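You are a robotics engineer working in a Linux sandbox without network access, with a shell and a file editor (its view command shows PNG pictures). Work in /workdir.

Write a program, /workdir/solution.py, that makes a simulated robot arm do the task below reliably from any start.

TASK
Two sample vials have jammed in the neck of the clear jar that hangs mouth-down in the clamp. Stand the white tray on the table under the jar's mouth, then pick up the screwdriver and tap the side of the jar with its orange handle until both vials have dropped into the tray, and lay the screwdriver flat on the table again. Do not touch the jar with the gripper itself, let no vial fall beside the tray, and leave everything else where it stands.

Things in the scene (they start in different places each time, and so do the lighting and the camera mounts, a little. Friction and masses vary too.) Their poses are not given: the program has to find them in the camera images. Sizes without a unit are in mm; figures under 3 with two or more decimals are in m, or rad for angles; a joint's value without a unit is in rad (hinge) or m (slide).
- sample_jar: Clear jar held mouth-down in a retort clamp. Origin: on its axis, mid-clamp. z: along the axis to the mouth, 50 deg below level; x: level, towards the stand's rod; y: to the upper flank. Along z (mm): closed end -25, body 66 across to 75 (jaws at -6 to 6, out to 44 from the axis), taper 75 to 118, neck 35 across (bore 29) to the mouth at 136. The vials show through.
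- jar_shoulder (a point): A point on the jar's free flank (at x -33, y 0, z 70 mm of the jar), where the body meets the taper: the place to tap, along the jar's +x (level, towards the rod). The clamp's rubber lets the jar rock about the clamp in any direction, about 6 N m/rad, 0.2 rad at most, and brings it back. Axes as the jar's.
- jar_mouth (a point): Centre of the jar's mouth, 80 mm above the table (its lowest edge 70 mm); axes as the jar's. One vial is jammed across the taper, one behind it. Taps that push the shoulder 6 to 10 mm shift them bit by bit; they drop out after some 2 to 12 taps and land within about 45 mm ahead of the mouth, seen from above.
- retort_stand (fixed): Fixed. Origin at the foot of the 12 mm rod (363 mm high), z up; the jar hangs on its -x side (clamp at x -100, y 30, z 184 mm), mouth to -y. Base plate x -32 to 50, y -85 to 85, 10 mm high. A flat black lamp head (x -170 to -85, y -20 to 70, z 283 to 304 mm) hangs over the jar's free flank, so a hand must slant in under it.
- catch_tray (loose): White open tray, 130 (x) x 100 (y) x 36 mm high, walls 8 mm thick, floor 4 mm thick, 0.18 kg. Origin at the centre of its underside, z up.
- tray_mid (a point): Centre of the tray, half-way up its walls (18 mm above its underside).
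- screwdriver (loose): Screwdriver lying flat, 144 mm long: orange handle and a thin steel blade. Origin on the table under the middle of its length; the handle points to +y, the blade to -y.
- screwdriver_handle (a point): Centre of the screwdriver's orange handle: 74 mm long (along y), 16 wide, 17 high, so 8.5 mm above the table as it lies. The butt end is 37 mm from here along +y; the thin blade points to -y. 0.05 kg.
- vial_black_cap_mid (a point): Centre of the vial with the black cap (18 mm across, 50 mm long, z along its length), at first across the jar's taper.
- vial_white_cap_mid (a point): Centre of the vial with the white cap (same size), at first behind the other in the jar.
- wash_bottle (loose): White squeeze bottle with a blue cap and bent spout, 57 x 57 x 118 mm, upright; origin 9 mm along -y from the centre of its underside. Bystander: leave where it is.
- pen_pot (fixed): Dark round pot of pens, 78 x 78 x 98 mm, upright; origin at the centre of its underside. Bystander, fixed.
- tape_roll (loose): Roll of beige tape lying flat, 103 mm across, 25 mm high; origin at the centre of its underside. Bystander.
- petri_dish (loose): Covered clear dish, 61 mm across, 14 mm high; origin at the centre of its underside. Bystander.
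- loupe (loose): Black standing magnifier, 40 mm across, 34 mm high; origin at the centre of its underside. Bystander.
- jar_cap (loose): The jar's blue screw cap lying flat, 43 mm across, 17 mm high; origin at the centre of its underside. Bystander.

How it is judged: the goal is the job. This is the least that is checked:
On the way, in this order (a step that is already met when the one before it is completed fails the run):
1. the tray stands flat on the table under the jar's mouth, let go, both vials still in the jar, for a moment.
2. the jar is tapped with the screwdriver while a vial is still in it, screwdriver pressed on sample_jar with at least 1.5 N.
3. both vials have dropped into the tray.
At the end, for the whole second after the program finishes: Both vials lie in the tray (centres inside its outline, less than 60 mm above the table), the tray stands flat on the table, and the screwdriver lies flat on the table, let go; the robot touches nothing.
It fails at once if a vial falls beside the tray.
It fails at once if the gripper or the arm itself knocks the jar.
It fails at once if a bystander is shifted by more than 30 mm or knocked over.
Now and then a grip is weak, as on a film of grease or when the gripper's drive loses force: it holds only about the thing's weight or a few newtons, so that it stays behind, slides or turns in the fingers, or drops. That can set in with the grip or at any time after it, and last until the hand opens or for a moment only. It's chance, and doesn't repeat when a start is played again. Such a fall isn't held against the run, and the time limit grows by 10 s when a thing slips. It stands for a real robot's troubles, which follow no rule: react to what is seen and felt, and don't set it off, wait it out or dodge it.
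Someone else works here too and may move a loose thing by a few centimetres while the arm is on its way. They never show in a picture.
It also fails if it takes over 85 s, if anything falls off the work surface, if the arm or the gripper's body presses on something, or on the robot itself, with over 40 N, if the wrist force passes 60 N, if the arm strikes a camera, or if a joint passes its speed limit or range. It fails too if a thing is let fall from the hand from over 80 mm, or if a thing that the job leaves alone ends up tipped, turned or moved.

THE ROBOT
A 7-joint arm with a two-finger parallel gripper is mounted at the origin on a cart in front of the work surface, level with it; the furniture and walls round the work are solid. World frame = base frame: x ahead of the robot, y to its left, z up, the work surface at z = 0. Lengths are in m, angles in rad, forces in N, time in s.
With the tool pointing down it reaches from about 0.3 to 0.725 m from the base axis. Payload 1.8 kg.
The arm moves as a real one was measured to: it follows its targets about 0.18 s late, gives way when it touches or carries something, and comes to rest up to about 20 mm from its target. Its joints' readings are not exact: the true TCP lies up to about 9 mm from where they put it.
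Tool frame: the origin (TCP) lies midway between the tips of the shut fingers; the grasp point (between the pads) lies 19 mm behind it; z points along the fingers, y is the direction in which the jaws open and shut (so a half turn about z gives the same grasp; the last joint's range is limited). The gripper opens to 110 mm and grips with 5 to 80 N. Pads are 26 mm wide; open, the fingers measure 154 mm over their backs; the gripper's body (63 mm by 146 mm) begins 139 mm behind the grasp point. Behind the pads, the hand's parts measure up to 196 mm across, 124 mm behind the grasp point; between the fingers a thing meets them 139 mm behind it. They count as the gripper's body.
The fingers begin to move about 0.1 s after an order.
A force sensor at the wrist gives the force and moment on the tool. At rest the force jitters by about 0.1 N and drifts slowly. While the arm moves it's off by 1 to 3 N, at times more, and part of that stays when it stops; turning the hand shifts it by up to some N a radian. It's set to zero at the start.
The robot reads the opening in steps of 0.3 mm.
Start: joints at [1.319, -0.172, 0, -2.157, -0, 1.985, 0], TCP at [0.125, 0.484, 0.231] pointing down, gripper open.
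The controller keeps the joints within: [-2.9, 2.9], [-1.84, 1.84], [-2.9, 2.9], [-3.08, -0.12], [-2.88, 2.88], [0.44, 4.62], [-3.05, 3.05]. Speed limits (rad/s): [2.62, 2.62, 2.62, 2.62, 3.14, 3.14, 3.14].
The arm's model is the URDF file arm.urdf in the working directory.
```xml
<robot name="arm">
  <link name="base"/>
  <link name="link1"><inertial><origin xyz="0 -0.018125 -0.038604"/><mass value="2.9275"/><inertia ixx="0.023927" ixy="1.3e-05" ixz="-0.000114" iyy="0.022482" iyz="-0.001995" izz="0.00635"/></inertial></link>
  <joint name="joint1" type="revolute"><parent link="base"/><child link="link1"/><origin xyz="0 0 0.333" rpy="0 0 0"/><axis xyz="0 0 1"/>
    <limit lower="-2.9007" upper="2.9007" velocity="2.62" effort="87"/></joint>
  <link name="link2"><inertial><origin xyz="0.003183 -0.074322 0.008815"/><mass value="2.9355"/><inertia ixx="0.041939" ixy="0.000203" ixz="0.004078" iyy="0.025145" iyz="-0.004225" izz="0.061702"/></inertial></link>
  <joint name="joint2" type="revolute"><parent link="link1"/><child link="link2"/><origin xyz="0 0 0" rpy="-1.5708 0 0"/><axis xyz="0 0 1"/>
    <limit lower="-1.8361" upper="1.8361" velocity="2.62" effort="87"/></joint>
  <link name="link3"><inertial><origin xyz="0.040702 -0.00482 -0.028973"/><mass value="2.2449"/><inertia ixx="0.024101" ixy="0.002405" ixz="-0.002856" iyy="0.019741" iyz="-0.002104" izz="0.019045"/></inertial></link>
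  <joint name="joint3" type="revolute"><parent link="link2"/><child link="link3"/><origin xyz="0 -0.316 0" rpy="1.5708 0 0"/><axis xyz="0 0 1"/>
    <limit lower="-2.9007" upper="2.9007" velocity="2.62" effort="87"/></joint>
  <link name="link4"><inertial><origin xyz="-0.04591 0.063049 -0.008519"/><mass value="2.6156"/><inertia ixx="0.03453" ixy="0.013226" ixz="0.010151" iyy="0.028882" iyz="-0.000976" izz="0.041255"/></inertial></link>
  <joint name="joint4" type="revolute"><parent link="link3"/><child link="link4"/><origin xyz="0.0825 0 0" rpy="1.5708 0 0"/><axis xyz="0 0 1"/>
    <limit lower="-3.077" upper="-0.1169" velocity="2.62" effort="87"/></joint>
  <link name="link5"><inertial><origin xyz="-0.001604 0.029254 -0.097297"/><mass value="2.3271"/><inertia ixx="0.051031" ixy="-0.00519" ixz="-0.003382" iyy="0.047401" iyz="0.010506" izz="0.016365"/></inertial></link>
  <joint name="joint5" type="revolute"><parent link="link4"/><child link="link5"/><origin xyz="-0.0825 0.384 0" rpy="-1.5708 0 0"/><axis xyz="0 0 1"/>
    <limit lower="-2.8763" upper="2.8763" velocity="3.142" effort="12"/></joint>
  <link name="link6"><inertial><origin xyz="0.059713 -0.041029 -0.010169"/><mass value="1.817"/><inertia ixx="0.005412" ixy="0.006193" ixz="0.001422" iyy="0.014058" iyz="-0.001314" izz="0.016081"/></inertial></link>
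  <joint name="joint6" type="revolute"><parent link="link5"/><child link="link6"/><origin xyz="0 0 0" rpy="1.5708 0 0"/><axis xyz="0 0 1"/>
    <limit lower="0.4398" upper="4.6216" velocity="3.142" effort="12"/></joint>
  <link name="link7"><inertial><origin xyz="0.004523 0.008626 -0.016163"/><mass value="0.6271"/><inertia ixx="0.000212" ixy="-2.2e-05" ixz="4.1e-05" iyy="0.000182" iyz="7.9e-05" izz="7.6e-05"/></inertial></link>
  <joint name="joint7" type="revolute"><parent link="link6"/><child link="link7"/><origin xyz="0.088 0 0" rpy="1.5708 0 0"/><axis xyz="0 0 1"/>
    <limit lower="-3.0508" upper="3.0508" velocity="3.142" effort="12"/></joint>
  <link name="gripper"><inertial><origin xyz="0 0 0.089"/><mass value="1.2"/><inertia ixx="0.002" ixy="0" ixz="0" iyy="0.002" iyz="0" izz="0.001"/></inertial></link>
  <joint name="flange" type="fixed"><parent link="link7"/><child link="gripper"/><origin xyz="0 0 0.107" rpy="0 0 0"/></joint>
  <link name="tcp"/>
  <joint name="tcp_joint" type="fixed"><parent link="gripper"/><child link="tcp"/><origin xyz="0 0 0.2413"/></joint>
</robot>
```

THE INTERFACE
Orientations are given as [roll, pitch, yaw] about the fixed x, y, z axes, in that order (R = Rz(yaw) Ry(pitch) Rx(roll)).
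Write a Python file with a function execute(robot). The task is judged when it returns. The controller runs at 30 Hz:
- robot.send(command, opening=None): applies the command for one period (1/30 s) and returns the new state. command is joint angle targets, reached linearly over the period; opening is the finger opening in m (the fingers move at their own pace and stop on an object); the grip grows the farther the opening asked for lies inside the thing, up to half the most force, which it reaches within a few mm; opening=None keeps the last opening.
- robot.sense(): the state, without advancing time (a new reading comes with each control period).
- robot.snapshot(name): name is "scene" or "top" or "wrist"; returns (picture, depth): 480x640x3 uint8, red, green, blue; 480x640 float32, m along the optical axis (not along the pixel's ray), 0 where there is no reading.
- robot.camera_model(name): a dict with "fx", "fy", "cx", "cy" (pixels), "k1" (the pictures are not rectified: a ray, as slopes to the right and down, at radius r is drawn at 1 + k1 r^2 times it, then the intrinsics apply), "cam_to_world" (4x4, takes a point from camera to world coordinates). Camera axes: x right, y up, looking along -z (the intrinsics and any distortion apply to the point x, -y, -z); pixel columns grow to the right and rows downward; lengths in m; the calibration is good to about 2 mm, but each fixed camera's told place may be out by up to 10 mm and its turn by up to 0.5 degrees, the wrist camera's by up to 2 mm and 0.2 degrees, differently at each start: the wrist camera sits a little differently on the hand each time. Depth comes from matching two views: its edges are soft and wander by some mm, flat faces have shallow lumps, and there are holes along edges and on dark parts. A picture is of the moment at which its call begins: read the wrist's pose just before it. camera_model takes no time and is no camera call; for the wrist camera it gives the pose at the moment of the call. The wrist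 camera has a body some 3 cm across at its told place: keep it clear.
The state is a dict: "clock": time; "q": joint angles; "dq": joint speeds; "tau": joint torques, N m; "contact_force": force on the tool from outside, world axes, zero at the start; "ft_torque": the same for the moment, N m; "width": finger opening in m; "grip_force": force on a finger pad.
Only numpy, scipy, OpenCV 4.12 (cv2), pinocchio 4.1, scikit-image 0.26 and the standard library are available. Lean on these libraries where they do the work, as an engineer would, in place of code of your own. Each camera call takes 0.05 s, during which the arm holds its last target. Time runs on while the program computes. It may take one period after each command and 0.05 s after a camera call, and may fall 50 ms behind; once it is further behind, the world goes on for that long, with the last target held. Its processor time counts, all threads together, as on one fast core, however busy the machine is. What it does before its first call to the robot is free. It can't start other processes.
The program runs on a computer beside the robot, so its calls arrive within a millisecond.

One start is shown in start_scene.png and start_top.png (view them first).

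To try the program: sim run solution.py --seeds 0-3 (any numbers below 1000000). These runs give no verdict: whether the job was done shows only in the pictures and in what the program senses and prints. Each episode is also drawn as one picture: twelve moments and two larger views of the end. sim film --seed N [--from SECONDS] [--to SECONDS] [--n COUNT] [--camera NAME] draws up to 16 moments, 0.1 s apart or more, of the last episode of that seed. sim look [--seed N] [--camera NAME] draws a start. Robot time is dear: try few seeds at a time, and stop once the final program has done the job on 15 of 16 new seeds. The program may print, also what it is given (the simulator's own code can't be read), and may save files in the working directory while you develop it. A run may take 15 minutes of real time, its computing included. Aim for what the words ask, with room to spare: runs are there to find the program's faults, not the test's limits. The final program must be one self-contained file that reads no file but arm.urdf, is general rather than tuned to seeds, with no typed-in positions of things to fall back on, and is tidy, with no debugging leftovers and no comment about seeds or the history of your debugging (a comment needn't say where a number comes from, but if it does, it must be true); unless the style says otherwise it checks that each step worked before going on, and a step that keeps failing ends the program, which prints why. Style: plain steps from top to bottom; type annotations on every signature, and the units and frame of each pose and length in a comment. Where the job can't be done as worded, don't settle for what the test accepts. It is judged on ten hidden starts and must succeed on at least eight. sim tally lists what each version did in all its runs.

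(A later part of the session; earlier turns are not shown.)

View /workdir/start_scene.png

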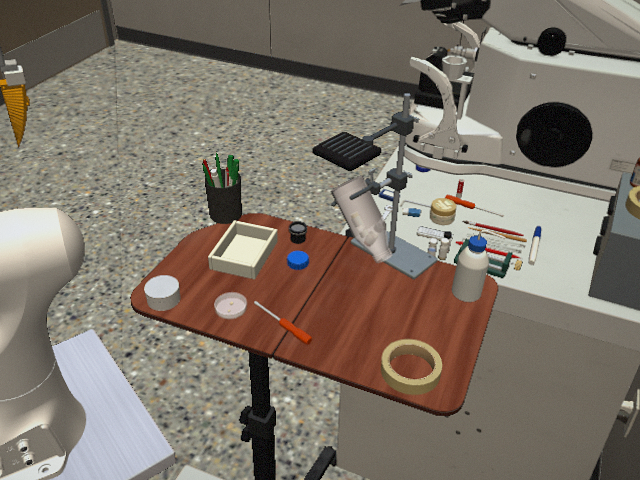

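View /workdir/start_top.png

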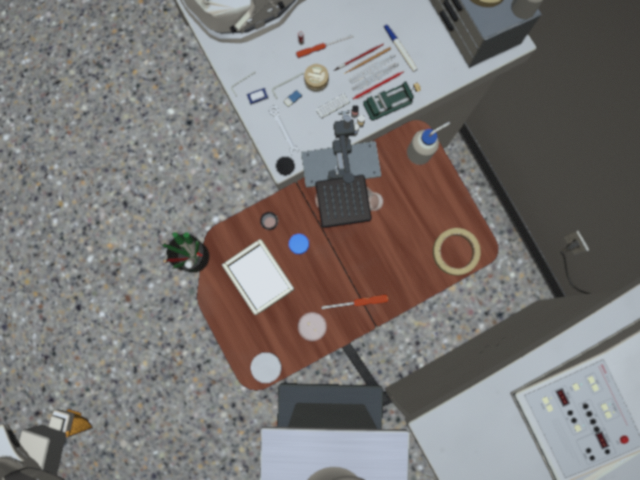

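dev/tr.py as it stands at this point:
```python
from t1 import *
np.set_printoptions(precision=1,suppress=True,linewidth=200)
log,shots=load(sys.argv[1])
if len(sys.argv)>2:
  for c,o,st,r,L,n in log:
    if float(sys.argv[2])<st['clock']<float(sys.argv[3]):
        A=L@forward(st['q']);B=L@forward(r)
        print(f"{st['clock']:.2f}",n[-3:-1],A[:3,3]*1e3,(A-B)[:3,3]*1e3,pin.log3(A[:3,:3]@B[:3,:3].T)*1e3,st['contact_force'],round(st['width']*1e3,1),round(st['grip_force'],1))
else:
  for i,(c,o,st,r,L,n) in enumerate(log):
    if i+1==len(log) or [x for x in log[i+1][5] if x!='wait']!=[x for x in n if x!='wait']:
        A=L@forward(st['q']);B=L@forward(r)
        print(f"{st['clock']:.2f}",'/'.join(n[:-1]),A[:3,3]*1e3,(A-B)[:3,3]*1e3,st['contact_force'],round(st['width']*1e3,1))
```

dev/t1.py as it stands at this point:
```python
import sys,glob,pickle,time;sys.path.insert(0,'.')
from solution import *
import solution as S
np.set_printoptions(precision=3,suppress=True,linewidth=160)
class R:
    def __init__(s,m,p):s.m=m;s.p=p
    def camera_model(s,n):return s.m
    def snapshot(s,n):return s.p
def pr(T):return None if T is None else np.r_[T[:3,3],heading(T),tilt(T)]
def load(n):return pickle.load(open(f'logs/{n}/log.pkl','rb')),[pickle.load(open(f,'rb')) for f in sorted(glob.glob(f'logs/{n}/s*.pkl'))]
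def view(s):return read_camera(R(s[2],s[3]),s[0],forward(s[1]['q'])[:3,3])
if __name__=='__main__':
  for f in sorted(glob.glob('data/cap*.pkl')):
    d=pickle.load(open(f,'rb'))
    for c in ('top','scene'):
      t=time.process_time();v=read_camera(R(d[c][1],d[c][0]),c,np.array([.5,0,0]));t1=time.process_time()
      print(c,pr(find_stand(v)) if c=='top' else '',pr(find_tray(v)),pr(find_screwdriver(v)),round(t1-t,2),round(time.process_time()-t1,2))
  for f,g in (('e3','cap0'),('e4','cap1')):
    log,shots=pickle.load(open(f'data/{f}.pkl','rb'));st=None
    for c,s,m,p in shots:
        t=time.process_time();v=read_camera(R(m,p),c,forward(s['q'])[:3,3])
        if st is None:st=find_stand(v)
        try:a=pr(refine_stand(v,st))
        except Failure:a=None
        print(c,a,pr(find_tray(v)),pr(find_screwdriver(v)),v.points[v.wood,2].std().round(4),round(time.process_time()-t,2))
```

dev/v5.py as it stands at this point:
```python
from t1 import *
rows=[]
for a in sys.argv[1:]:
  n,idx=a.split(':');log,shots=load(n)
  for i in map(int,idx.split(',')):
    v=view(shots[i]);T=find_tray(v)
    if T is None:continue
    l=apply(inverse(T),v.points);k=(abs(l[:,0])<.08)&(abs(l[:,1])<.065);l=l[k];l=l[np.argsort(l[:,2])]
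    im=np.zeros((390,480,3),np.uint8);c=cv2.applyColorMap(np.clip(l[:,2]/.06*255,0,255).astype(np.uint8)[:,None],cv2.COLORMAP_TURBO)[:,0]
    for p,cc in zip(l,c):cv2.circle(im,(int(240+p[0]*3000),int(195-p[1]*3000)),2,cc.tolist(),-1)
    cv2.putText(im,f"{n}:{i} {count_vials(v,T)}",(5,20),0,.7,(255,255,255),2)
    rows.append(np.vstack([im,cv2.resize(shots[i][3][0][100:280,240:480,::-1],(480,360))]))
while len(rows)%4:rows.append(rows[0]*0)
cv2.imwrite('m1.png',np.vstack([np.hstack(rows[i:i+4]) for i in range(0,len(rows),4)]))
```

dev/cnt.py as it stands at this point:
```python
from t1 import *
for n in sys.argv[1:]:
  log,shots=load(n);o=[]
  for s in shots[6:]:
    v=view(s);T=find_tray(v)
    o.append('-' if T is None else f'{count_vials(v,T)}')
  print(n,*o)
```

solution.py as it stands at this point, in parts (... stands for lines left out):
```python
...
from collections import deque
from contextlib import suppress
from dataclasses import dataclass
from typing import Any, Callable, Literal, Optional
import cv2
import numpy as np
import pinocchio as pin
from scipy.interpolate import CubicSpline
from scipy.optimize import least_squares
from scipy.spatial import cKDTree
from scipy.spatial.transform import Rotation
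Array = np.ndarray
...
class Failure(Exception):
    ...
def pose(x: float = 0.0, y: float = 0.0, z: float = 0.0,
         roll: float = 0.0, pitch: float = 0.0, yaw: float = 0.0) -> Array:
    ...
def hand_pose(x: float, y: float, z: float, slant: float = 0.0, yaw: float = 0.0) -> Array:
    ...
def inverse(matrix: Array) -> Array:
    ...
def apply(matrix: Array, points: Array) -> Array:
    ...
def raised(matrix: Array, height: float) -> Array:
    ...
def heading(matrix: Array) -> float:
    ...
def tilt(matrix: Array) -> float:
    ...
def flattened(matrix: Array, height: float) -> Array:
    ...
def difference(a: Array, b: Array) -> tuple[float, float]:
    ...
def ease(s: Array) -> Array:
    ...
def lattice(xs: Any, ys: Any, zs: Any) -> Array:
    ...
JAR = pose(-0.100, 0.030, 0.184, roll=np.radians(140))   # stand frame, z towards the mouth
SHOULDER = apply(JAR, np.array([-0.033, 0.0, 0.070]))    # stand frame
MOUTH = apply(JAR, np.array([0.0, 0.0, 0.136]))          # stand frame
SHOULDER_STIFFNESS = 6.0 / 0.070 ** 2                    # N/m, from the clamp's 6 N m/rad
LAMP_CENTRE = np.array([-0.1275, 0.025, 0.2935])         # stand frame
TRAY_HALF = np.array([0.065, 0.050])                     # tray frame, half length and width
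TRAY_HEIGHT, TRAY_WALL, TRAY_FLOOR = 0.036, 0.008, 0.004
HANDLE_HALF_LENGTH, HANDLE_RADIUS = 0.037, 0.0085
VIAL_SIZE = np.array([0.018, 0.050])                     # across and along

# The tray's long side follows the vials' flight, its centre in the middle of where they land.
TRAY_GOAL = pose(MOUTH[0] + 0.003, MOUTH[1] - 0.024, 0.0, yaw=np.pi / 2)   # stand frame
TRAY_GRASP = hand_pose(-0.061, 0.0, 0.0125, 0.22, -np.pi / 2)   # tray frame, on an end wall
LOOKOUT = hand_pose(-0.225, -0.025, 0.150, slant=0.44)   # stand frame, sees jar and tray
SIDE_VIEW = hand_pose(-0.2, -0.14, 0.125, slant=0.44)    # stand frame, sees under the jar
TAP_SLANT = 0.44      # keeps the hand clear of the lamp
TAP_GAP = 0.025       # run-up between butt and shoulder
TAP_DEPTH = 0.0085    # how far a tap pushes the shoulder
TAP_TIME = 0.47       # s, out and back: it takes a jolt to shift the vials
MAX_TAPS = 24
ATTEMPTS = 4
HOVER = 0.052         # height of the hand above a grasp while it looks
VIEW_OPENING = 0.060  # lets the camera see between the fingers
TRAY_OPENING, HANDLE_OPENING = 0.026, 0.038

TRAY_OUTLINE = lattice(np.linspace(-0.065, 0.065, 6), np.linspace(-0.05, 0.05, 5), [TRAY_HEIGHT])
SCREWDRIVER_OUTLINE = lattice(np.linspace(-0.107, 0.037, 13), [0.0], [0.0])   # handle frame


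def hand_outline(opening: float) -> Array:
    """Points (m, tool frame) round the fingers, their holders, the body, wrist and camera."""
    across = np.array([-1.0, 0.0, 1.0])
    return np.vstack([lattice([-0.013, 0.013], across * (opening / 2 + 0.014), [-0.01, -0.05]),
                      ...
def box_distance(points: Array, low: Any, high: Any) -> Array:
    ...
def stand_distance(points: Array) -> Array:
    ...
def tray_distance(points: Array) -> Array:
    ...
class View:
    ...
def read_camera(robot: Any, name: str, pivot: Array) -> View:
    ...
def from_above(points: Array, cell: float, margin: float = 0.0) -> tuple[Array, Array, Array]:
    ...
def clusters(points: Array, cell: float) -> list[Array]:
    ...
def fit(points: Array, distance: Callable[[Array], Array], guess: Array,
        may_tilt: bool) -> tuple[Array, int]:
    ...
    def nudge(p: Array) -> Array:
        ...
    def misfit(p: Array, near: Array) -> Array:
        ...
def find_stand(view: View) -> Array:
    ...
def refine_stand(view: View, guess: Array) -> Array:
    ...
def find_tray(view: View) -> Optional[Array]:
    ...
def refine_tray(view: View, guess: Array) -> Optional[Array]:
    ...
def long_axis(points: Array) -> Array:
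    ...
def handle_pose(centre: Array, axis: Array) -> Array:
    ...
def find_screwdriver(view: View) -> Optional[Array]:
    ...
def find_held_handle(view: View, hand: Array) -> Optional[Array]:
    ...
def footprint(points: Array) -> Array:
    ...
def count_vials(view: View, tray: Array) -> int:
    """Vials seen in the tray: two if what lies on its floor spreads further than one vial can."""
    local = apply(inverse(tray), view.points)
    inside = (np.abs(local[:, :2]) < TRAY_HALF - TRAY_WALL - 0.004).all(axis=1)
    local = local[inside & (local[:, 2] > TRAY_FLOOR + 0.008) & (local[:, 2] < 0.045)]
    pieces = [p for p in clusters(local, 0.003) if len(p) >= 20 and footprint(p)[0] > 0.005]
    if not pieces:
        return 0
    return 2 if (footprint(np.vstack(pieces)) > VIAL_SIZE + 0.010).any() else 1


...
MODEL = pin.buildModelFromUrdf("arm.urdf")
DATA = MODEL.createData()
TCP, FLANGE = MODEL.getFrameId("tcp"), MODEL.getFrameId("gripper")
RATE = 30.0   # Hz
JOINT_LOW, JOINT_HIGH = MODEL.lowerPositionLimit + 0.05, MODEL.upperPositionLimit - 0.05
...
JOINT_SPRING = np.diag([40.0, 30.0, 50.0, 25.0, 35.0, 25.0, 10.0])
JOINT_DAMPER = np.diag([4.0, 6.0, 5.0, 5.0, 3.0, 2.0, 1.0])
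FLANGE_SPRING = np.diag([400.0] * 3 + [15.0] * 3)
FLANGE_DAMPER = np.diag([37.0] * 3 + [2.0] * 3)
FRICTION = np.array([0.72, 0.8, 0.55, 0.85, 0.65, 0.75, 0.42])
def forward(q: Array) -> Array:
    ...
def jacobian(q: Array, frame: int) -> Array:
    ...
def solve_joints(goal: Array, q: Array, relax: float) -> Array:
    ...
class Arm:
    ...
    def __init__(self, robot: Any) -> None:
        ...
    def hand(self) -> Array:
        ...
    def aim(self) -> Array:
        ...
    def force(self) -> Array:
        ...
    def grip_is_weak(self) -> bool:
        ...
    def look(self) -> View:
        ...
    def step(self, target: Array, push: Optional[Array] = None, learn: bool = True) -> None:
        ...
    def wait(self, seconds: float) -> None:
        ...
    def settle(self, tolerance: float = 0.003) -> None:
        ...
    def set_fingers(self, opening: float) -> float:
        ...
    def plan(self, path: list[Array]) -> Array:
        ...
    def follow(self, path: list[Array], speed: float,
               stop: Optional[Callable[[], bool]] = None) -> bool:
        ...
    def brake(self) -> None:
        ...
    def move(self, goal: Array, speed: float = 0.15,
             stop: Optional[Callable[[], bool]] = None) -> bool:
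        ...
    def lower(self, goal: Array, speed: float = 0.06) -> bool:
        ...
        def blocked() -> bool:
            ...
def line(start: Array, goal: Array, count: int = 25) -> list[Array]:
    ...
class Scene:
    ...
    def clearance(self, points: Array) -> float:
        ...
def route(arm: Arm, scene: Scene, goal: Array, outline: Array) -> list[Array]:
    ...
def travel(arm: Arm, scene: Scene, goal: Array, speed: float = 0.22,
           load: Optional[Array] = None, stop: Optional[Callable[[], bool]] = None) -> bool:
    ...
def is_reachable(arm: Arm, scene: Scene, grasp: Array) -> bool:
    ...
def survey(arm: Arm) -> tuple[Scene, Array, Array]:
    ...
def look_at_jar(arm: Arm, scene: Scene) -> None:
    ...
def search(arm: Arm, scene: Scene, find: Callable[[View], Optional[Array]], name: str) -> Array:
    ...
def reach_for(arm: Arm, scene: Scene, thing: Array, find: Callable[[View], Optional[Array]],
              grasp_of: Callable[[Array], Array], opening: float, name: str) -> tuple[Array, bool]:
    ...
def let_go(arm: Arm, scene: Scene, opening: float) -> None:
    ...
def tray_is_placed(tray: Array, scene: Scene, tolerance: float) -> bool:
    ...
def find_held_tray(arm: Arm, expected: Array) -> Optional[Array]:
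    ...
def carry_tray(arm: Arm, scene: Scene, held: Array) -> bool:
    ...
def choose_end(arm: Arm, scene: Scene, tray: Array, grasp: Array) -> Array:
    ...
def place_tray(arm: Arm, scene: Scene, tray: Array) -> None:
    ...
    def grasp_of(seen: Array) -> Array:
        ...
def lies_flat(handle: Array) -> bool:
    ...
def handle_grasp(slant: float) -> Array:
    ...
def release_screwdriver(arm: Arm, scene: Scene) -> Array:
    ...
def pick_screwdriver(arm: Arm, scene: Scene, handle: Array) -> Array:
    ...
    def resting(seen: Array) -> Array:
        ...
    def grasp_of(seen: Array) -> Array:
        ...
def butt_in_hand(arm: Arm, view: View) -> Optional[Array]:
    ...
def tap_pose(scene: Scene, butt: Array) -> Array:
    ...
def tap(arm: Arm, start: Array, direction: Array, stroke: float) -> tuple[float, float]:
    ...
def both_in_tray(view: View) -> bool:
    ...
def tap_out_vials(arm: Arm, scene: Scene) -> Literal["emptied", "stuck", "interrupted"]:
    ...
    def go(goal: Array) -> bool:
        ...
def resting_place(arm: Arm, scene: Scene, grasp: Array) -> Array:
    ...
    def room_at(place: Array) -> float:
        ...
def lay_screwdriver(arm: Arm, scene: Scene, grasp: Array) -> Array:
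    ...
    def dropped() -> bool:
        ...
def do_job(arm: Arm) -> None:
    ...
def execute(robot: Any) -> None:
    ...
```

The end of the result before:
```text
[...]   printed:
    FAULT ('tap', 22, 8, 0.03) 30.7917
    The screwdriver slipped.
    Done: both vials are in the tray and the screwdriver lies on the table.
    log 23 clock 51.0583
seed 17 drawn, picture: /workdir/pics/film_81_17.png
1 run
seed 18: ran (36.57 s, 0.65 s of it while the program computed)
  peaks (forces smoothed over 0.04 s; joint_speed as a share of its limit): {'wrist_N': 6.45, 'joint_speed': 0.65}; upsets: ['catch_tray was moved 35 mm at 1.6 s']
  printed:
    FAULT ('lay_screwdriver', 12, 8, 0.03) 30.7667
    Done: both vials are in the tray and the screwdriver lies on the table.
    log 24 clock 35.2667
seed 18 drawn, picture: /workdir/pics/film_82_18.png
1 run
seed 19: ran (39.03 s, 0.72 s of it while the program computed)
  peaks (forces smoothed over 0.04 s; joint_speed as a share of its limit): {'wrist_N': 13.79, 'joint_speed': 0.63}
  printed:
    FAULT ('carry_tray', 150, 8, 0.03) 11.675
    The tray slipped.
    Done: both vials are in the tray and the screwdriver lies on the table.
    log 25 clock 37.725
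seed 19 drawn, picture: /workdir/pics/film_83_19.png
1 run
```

```bash
cd /workdir; sed -i '/import Rotation/d' solution.py; python - <<'E'
s=open('solution.py').read()
s=s.replace("\nTRAY_OUTLINE = ","\n# Points along the carried things: the tray's top (tray frame), the screwdriver (handle frame).\nTRAY_OUTLINE = ").replace("[0.0], [0.0])   # handle frame","[0.0], [0.0])")
open('solution.py','w').write(s)
E
cat > dev/ends.py <<'E'
import cv2,numpy as np,glob,sys,os
r=[]
for s in sys.argv[1:]:
    im=cv2.imread(max(glob.glob(f'pics/film_*_{s}.png'),key=os.path.getmtime))
    f=lambda a:cv2.resize(a[60:215,50:250],(310,240),interpolation=cv2.INTER_CUBIC)
    t=np.hstack([f(im[:225,:300]),f(im[450:675,900:]),im[675:1035,:450][::1][:, :][0:360][:, :].copy() if 0 else cv2.resize(im[675:1050,:500],(320,240))]);cv2.putText(t,s,(5,20),0,.7,(0,255,255),2);r.append(t)
if len(r)%2:r.append(r[0]*0)
cv2.imwrite('m1.png',np.vstack([np.hstack(r[i:i+2]) for i in range(0,len(r),2)]))
E
sim run solution.py --seeds 200-207 | grep -v drawn; python dev/ends.py 17 18 19 200 201 202 203 204 205 206 207
```

View /workdir/m1.png

```text
seed 200: ran (45.48 s, 0.81 s of it while the program computed)
  peaks (forces smoothed over 0.04 s; joint_speed as a share of its limit): {'wrist_N': 7.12, 'joint_speed': 0.64}
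  printed:
    Done: both vials are in the tray and the screwdriver lies on the table.
seed 201: ran (66.89 s, 1.44 s of it while the program computed)
  peaks (forces smoothed over 0.04 s; joint_speed as a share of its limit): {'wrist_N': 7.98, 'joint_speed': 0.65}
  printed:
    Stopped: for all the tapping, two vials are not to be seen in the tray.
seed 202: ran (42.21 s, 0.84 s of it while the program computed)
  peaks (forces smoothed over 0.04 s; joint_speed as a share of its limit): {'wrist_N': 7.4, 'joint_speed': 0.65}
  printed:
    Done: both vials are in the tray and the screwdriver lies on the table.
seed 203: ran (41.89 s, 0.84 s of it while the program computed)
  peaks (forces smoothed over 0.04 s; joint_speed as a share of its limit): {'wrist_N': 12.89, 'joint_speed': 0.65}; upsets: ['catch_tray was moved 23 mm at 3.8 s']
  printed:
    Done: both vials are in the tray and the screwdriver lies on the table.
seed 204: ran (36.48 s, 0.53 s of it while the program computed)
  peaks (forces smoothed over 0.04 s; joint_speed as a share of its limit): {'wrist_N': 6.08, 'joint_speed': 0.65}
  printed:
    Done: both vials are in the tray and the screwdriver lies on the table.
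seed 205: ran (36.15 s, 0.63 s of it while the program computed)
  peaks (forces smoothed over 0.04 s; joint_speed as a share of its limit): {'wrist_N': 9.08, 'joint_speed': 0.65}; upsets: ['catch_tray was moved 21 mm at 1.6 s']
  printed:
    Done: both vials are in the tray and the screwdriver lies on the table.
seed 206: ran (39.09 s, 0.74 s of it while the program computed)
  peaks (forces smoothed over 0.04 s; joint_speed as a share of its limit): {'wrist_N': 7.51, 'joint_speed': 0.64}; upsets: ['catch_tray was moved 22 mm at 3.9 s']
  printed:
    Done: both vials are in the tray and the screwdriver lies on the table.
seed 207: ran (46.39 s, 0.89 s of it while the program computed)
  peaks (forces smoothed over 0.04 s; joint_speed as a share of its limit): {'wrist_N': 5.55, 'joint_speed': 0.65}; upsets: ['catch_tray was moved 16 mm at 1.5 s']
  printed:
    The screwdriver did not come up in the fingers.
    Done: both vials are in the tray and the screwdriver lies on the table.
8 run
```

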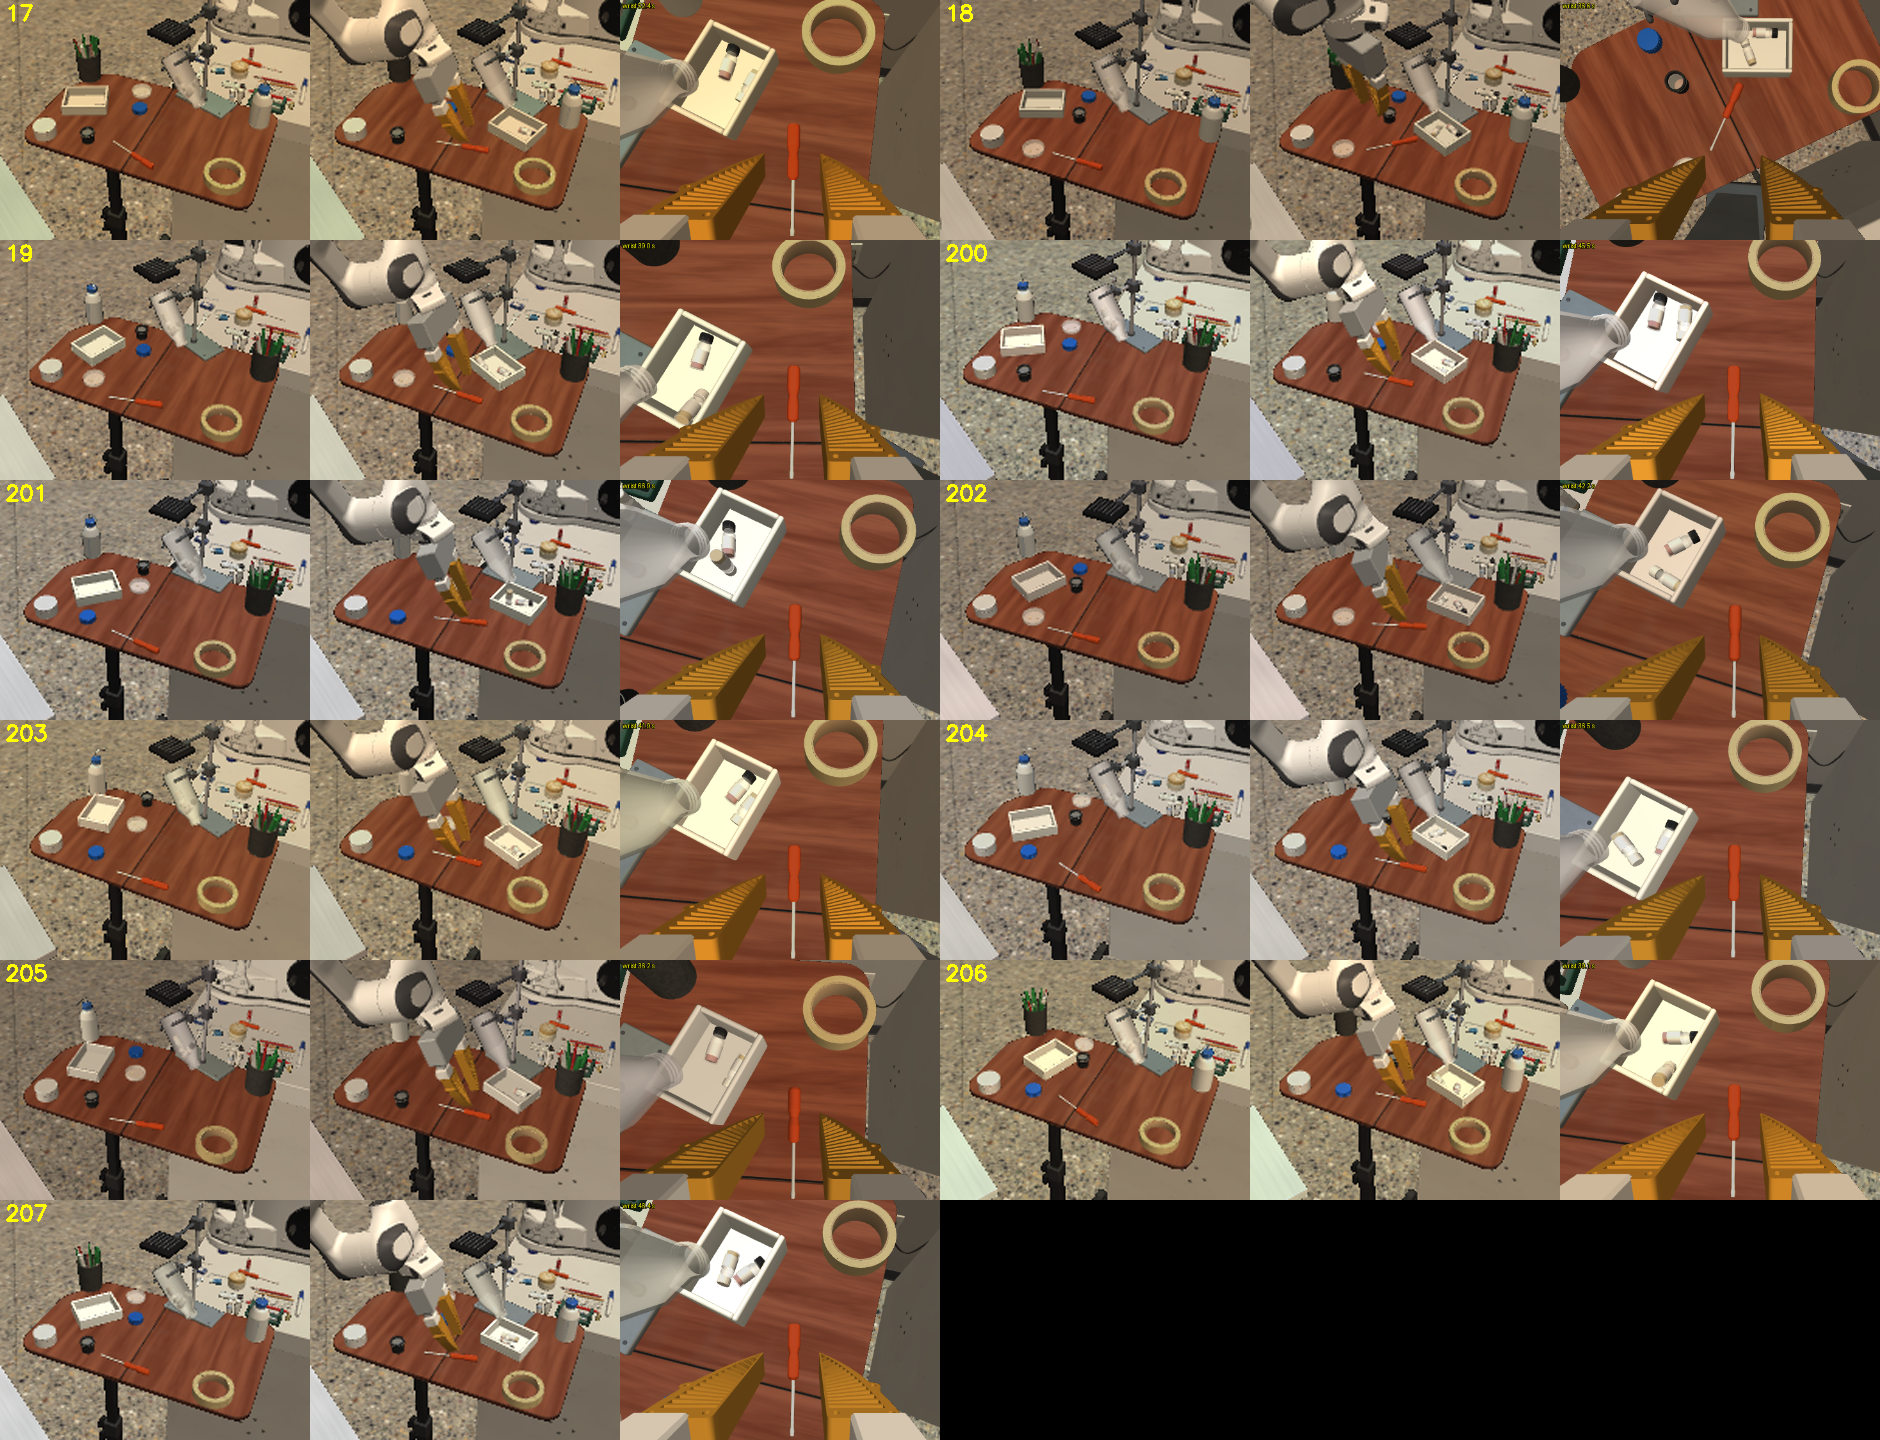

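```bash
cd /workdir; python dev/tr.py 25 | tail -22 | cut -c1-70; python - <<'E'
import sys;sys.path.insert(0,'dev')
from t1 import *
l,s=load(25);print([(i,round(x[1]['clock'],1)) for i,x in enumerate(s)][-8:]);n=len(s)
import os;os.system(f'python dev/v5.py 25:{n-5},{n-4},{n-3},{n-1}')
E
```

View /workdir/m1.png

```text
27.93 tap_out_vials/go/travel/follow [498.5   4.  126.7] [-2.  -0.8  0
28.06 tap_out_vials/go/settle/wait [500.8   4.4 126. ] [ 0.3 -0.3 -0.5
28.66 tap_out_vials/tap [497.7   4.5 121.4] [-2.9 -0.2 -5.1] [-0.3 -0.
28.93 tap_out_vials/wait [500.8   4.6 127.9] [ 0.2 -0.1  1.4] [ 0.2 -0
29.12 tap_out_vials/settle [499.8   4.4 125.5] [-0.7 -0.3 -1. ] [ 0.4 
29.87 tap_out_vials/tap [497.7   4.6 121.6] [-2.8 -0.2 -5.1] [-0.5 -0.
30.13 tap_out_vials/wait [501.    4.9 128.5] [0.5 0.2 1.8] [ 0.3 -0.4 
30.33 tap_out_vials/settle [499.8   4.6 125.4] [-0.7 -0.1 -1.3] [ 0.2 
31.07 tap_out_vials/tap [497.8   4.6 121.6] [-2.7 -0.1 -5.2] [-0.3  0.
31.33 tap_out_vials/wait [501.3   5.3 128.6] [0.8 0.6 1.9] [ 0.3 -0.1 
31.53 tap_out_vials/settle [499.9   4.9 125.2] [-0.7  0.2 -1.5] [ 0.4 
32.27 tap_out_vials/tap [498.1   4.6 121.6] [-2.4 -0.1 -5.1] [-0.3 -0.
32.53 tap_out_vials/wait [501.1   5.3 128.5] [0.6 0.6 1.8] [-0.3 -0.5 
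32.73 tap_out_vials/settle [499.7   4.9 125.1] [-0.8  0.2 -1.6] [ 0.3 
34.46 lay_screwdriver/travel/follow [474.1 -84.3  57.5] [ 1.   0.7 -0.
34.59 lay_screwdriver/settle/wait [474.1 -84.4  57.5] [ 1.   0.7 -0.8]
35.71 lay_screwdriver/lower/move/follow [474.4 -85.    7.8] [1.3 0.1 1
35.84 lay_screwdriver/lower/settle/wait [474.4 -85.1   7.8] [1.3 0.  1
36.31 lay_screwdriver/release_screwdriver/let_go/set_fingers/wait [474
36.98 lay_screwdriver/release_screwdriver/let_go/move/follow [474.2 -8
37.21 lay_screwdriver/release_screwdriver/let_go/settle [471.6 -85.   
37.67 lay_screwdriver/release_screwdriver/set_fingers/wait [472.2 -85.
[(16, 27.5), (17, 29.1), (18, 30.3), (19, 31.5), (20, 32.7), (21, 32.8), (22, 34.6), (23, 37.7)]
```

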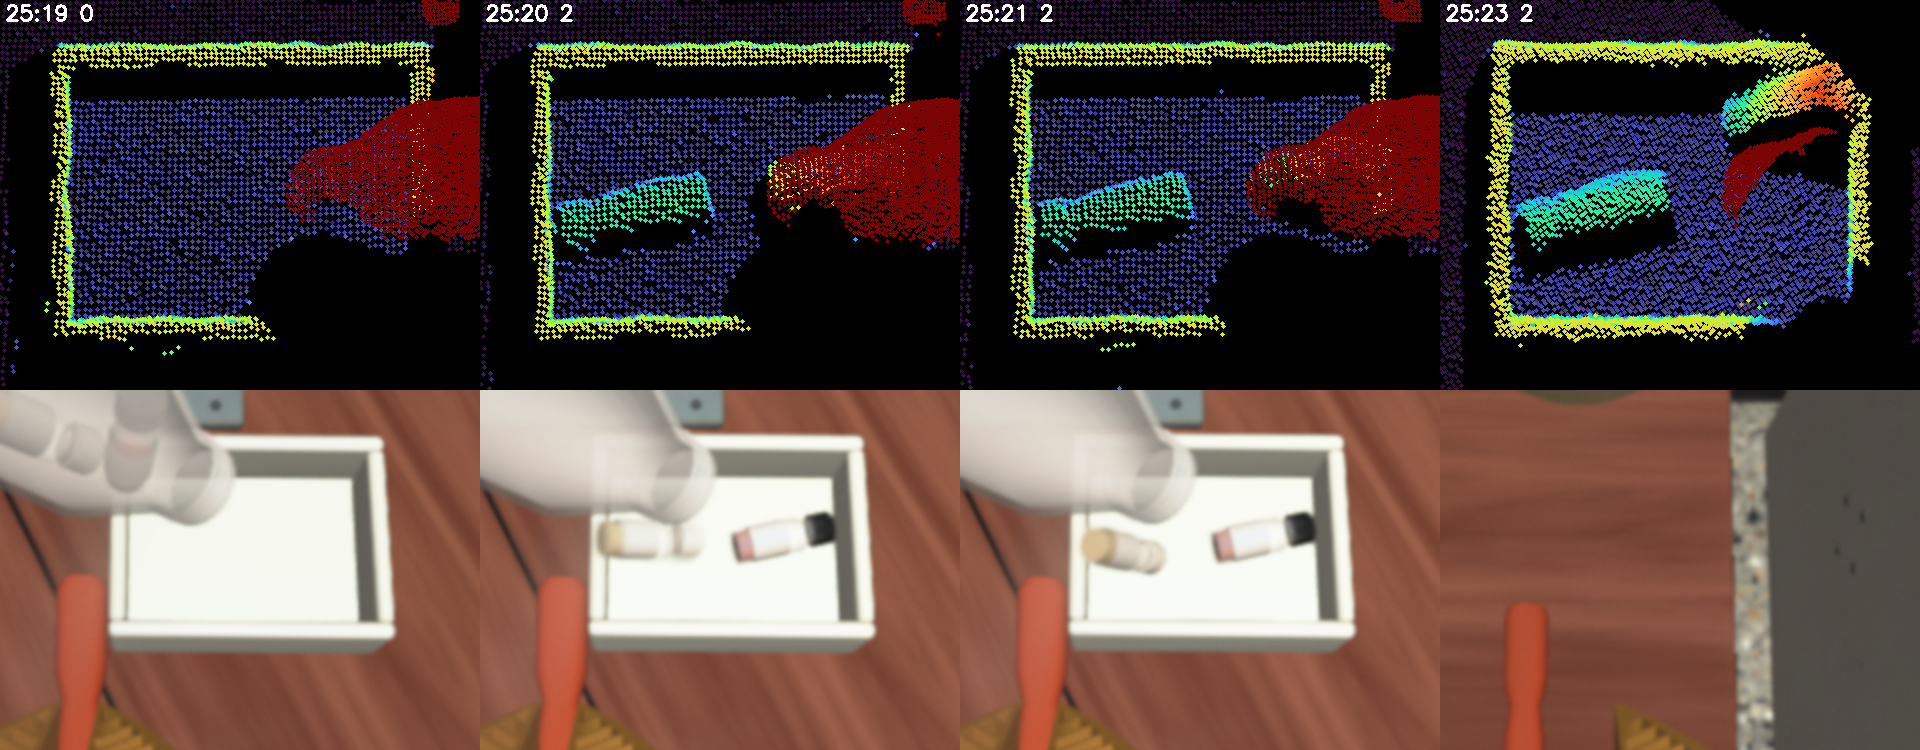

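```bash
cd /workdir; sed -i 's/(local\[:, 2\] < 0.045)\]/(local[:, 2] < 0.060)]/; s/MOUTH\[1\] - 0.024/MOUTH[1] - 0.020/' solution.py; grep -n "0.060)\]\|MOUTH\[1\]" solution.py; export OMP_NUM_THREADS=1; python dev/cnt.py 1 5 8 9 10 13 14 15 17 19 20 22 23 25; python dev/mc2.py 0 | head -12; sim run solution.py --seeds 300-307 | grep -v drawn; python dev/ends.py 300 301 302 303 304 305 306 307
```

View /workdir/m1.png

```text
104:TRAY_GOAL = pose(MOUTH[0] + 0.003, MOUTH[1] - 0.020, 0.0, yaw=np.pi / 2)   # stand frame
372:    local = local[inside & (local[:, 2] > TRAY_FLOOR + 0.008) & (local[:, 2] < 0.060)]
1 0 0 0 0 0 0 0 0 0 0 0 1 2 2 2 2
5 0 0 0 0 0 0 0 0 0 0 1 2 2 2 2 2 2 2 2 2 2 2 2 2
8 1 0 0 0 0 0 0 0 0 0 1 2 2 2
9 2 0 0 0 0 0 0 0 0 0 0 2 2 2
10 1 1 0 0 0 0 0 0 0 0 0 0 1 2 2 2
13 2 1 0 0 0 0 0 0 0 0 0 2 2 2 2
14 1 0 0 0 0 0 0 0 0 0 0 1 2 2 2
15 0 0 0 0 0 0 0 0 0 0 1 1 2 1 1 1 2 1 1 1 2 1 1 1 2 1 1 2 2
17 1 0 0 0 0 0 0 0 0 0 0 0 0 0 0 0 1 1 1 2 2 2 2
19 0 0 0 0 0 - 1 2 1 0 0 0 0 0 0 0 0 2 2 2 2
20 0 0 0 0 0 1 1 0 0 0 0 0 0 0 1 2 2 2 2
22 1 0 0 0 0 0 0 0 0 0 0 0 0 0 0 0 0 1 1 1 2 2 2 2
23 1 1 0 0 0 0 0 0 0 0 0 0 0 0 0 0 0 0 2 2 2 2
25 1 1 0 0 1 0 0 0 0 0 0 0 0 0 2 2 2 2
seed 300: ran (41.08 s, 0.61 s of it while the program computed)
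  peaks (forces smoothed over 0.04 s; joint_speed as a share of its limit): {'wrist_N': 6.65, 'joint_speed': 0.65}; upsets: ['catch_tray was moved 15 mm at 1.7 s']
  printed:
    The screwdriver did not come up in the fingers.
    Done: both vials are in the tray and the screwdriver lies on the table.
seed 301: ran (77.29 s, 0.57 s of it while the program computed)
  peaks (forces smoothed over 0.04 s; joint_speed as a share of its limit): {'wrist_N': 5.7, 'joint_speed': 0.65}; upsets: ['screwdriver was moved 23 mm at 2.1 s']
  printed:
    The screwdriver slipped.
    The screwdriver slipped.
    The screwdriver slipped.
    The screwdriver slipped.
    Stopped: the tapping was cut short every time.
seed 302: ran (40.99 s, 0.72 s of it while the program computed)
  peaks (forces smoothed over 0.04 s; joint_speed as a share of its limit): {'wrist_N': 10.03, 'joint_speed': 0.65}; upsets: ['catch_tray was moved 35 mm at 1.5 s']
  printed:
    Done: both vials are in the tray and the screwdriver lies on the table.
seed 303: ran (36.67 s, 0.55 s of it while the program computed)
  peaks (forces smoothed over 0.04 s; joint_speed as a share of its limit): {'wrist_N': 7.0, 'joint_speed': 0.65}
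  printed:
    Done: both vials are in the tray and the screwdriver lies on the table.
seed 304: ran (42.23 s, 0.77 s of it while the program computed)
  peaks (forces smoothed over 0.04 s; joint_speed as a share of its limit): {'wrist_N': 10.6, 'joint_speed': 0.65}
  printed:
    Done: both vials are in the tray and the screwdriver lies on the table.
seed 305: ran (60.98 s, 0.97 s of it while the program computed)
  peaks (forces smoothed over 0.04 s; joint_speed as a share of its limit): {'wrist_N': 7.4, 'joint_speed': 0.65}; upsets: ['catch_tray was moved 32 mm at 1.4 s']
  printed:
    The screwdriver slipped.
    The screwdriver did not come up in the fingers.
    Done: both vials are in the tray and the screwdriver lies on the table.
seed 306: ran (42.16 s, 0.79 s of it while the program computed)
  peaks (forces smoothed over 0.04 s; joint_speed as a share of its limit): {'wrist_N': 6.08, 'joint_speed': 0.64}; upsets: ['catch_tray was moved 31 mm at 1.5 s']
  printed:
    Stopped: there is no bare spot to lay the screwdriver on.
seed 307: ran (48.55 s, 0.95 s of it while the program computed)
  peaks (forces smoothed over 0.04 s; joint_speed as a share of its limit): {'wrist_N': 7.58, 'joint_speed': 0.65}
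  printed:
    Done: both vials are in the tray and the screwdriver lies on the table.
8 run
Traceback (most recent call last):
  File "/workdir/dev/mc2.py", line 26, in <module>
    w='tray';a.state['width']=.026;g=tray_grasp(a,sc,tray,0)(tray);tray=g@inverse(TRAY_GRASP);travel(a,sc,raised(g,HOVER));a.move(g);a.opening=0;a.state['width']=.006;held=inverse(TRAY_GRASP)
                                     ^^^^^^^^^^
NameError: name 'tray_grasp' is not defined
```

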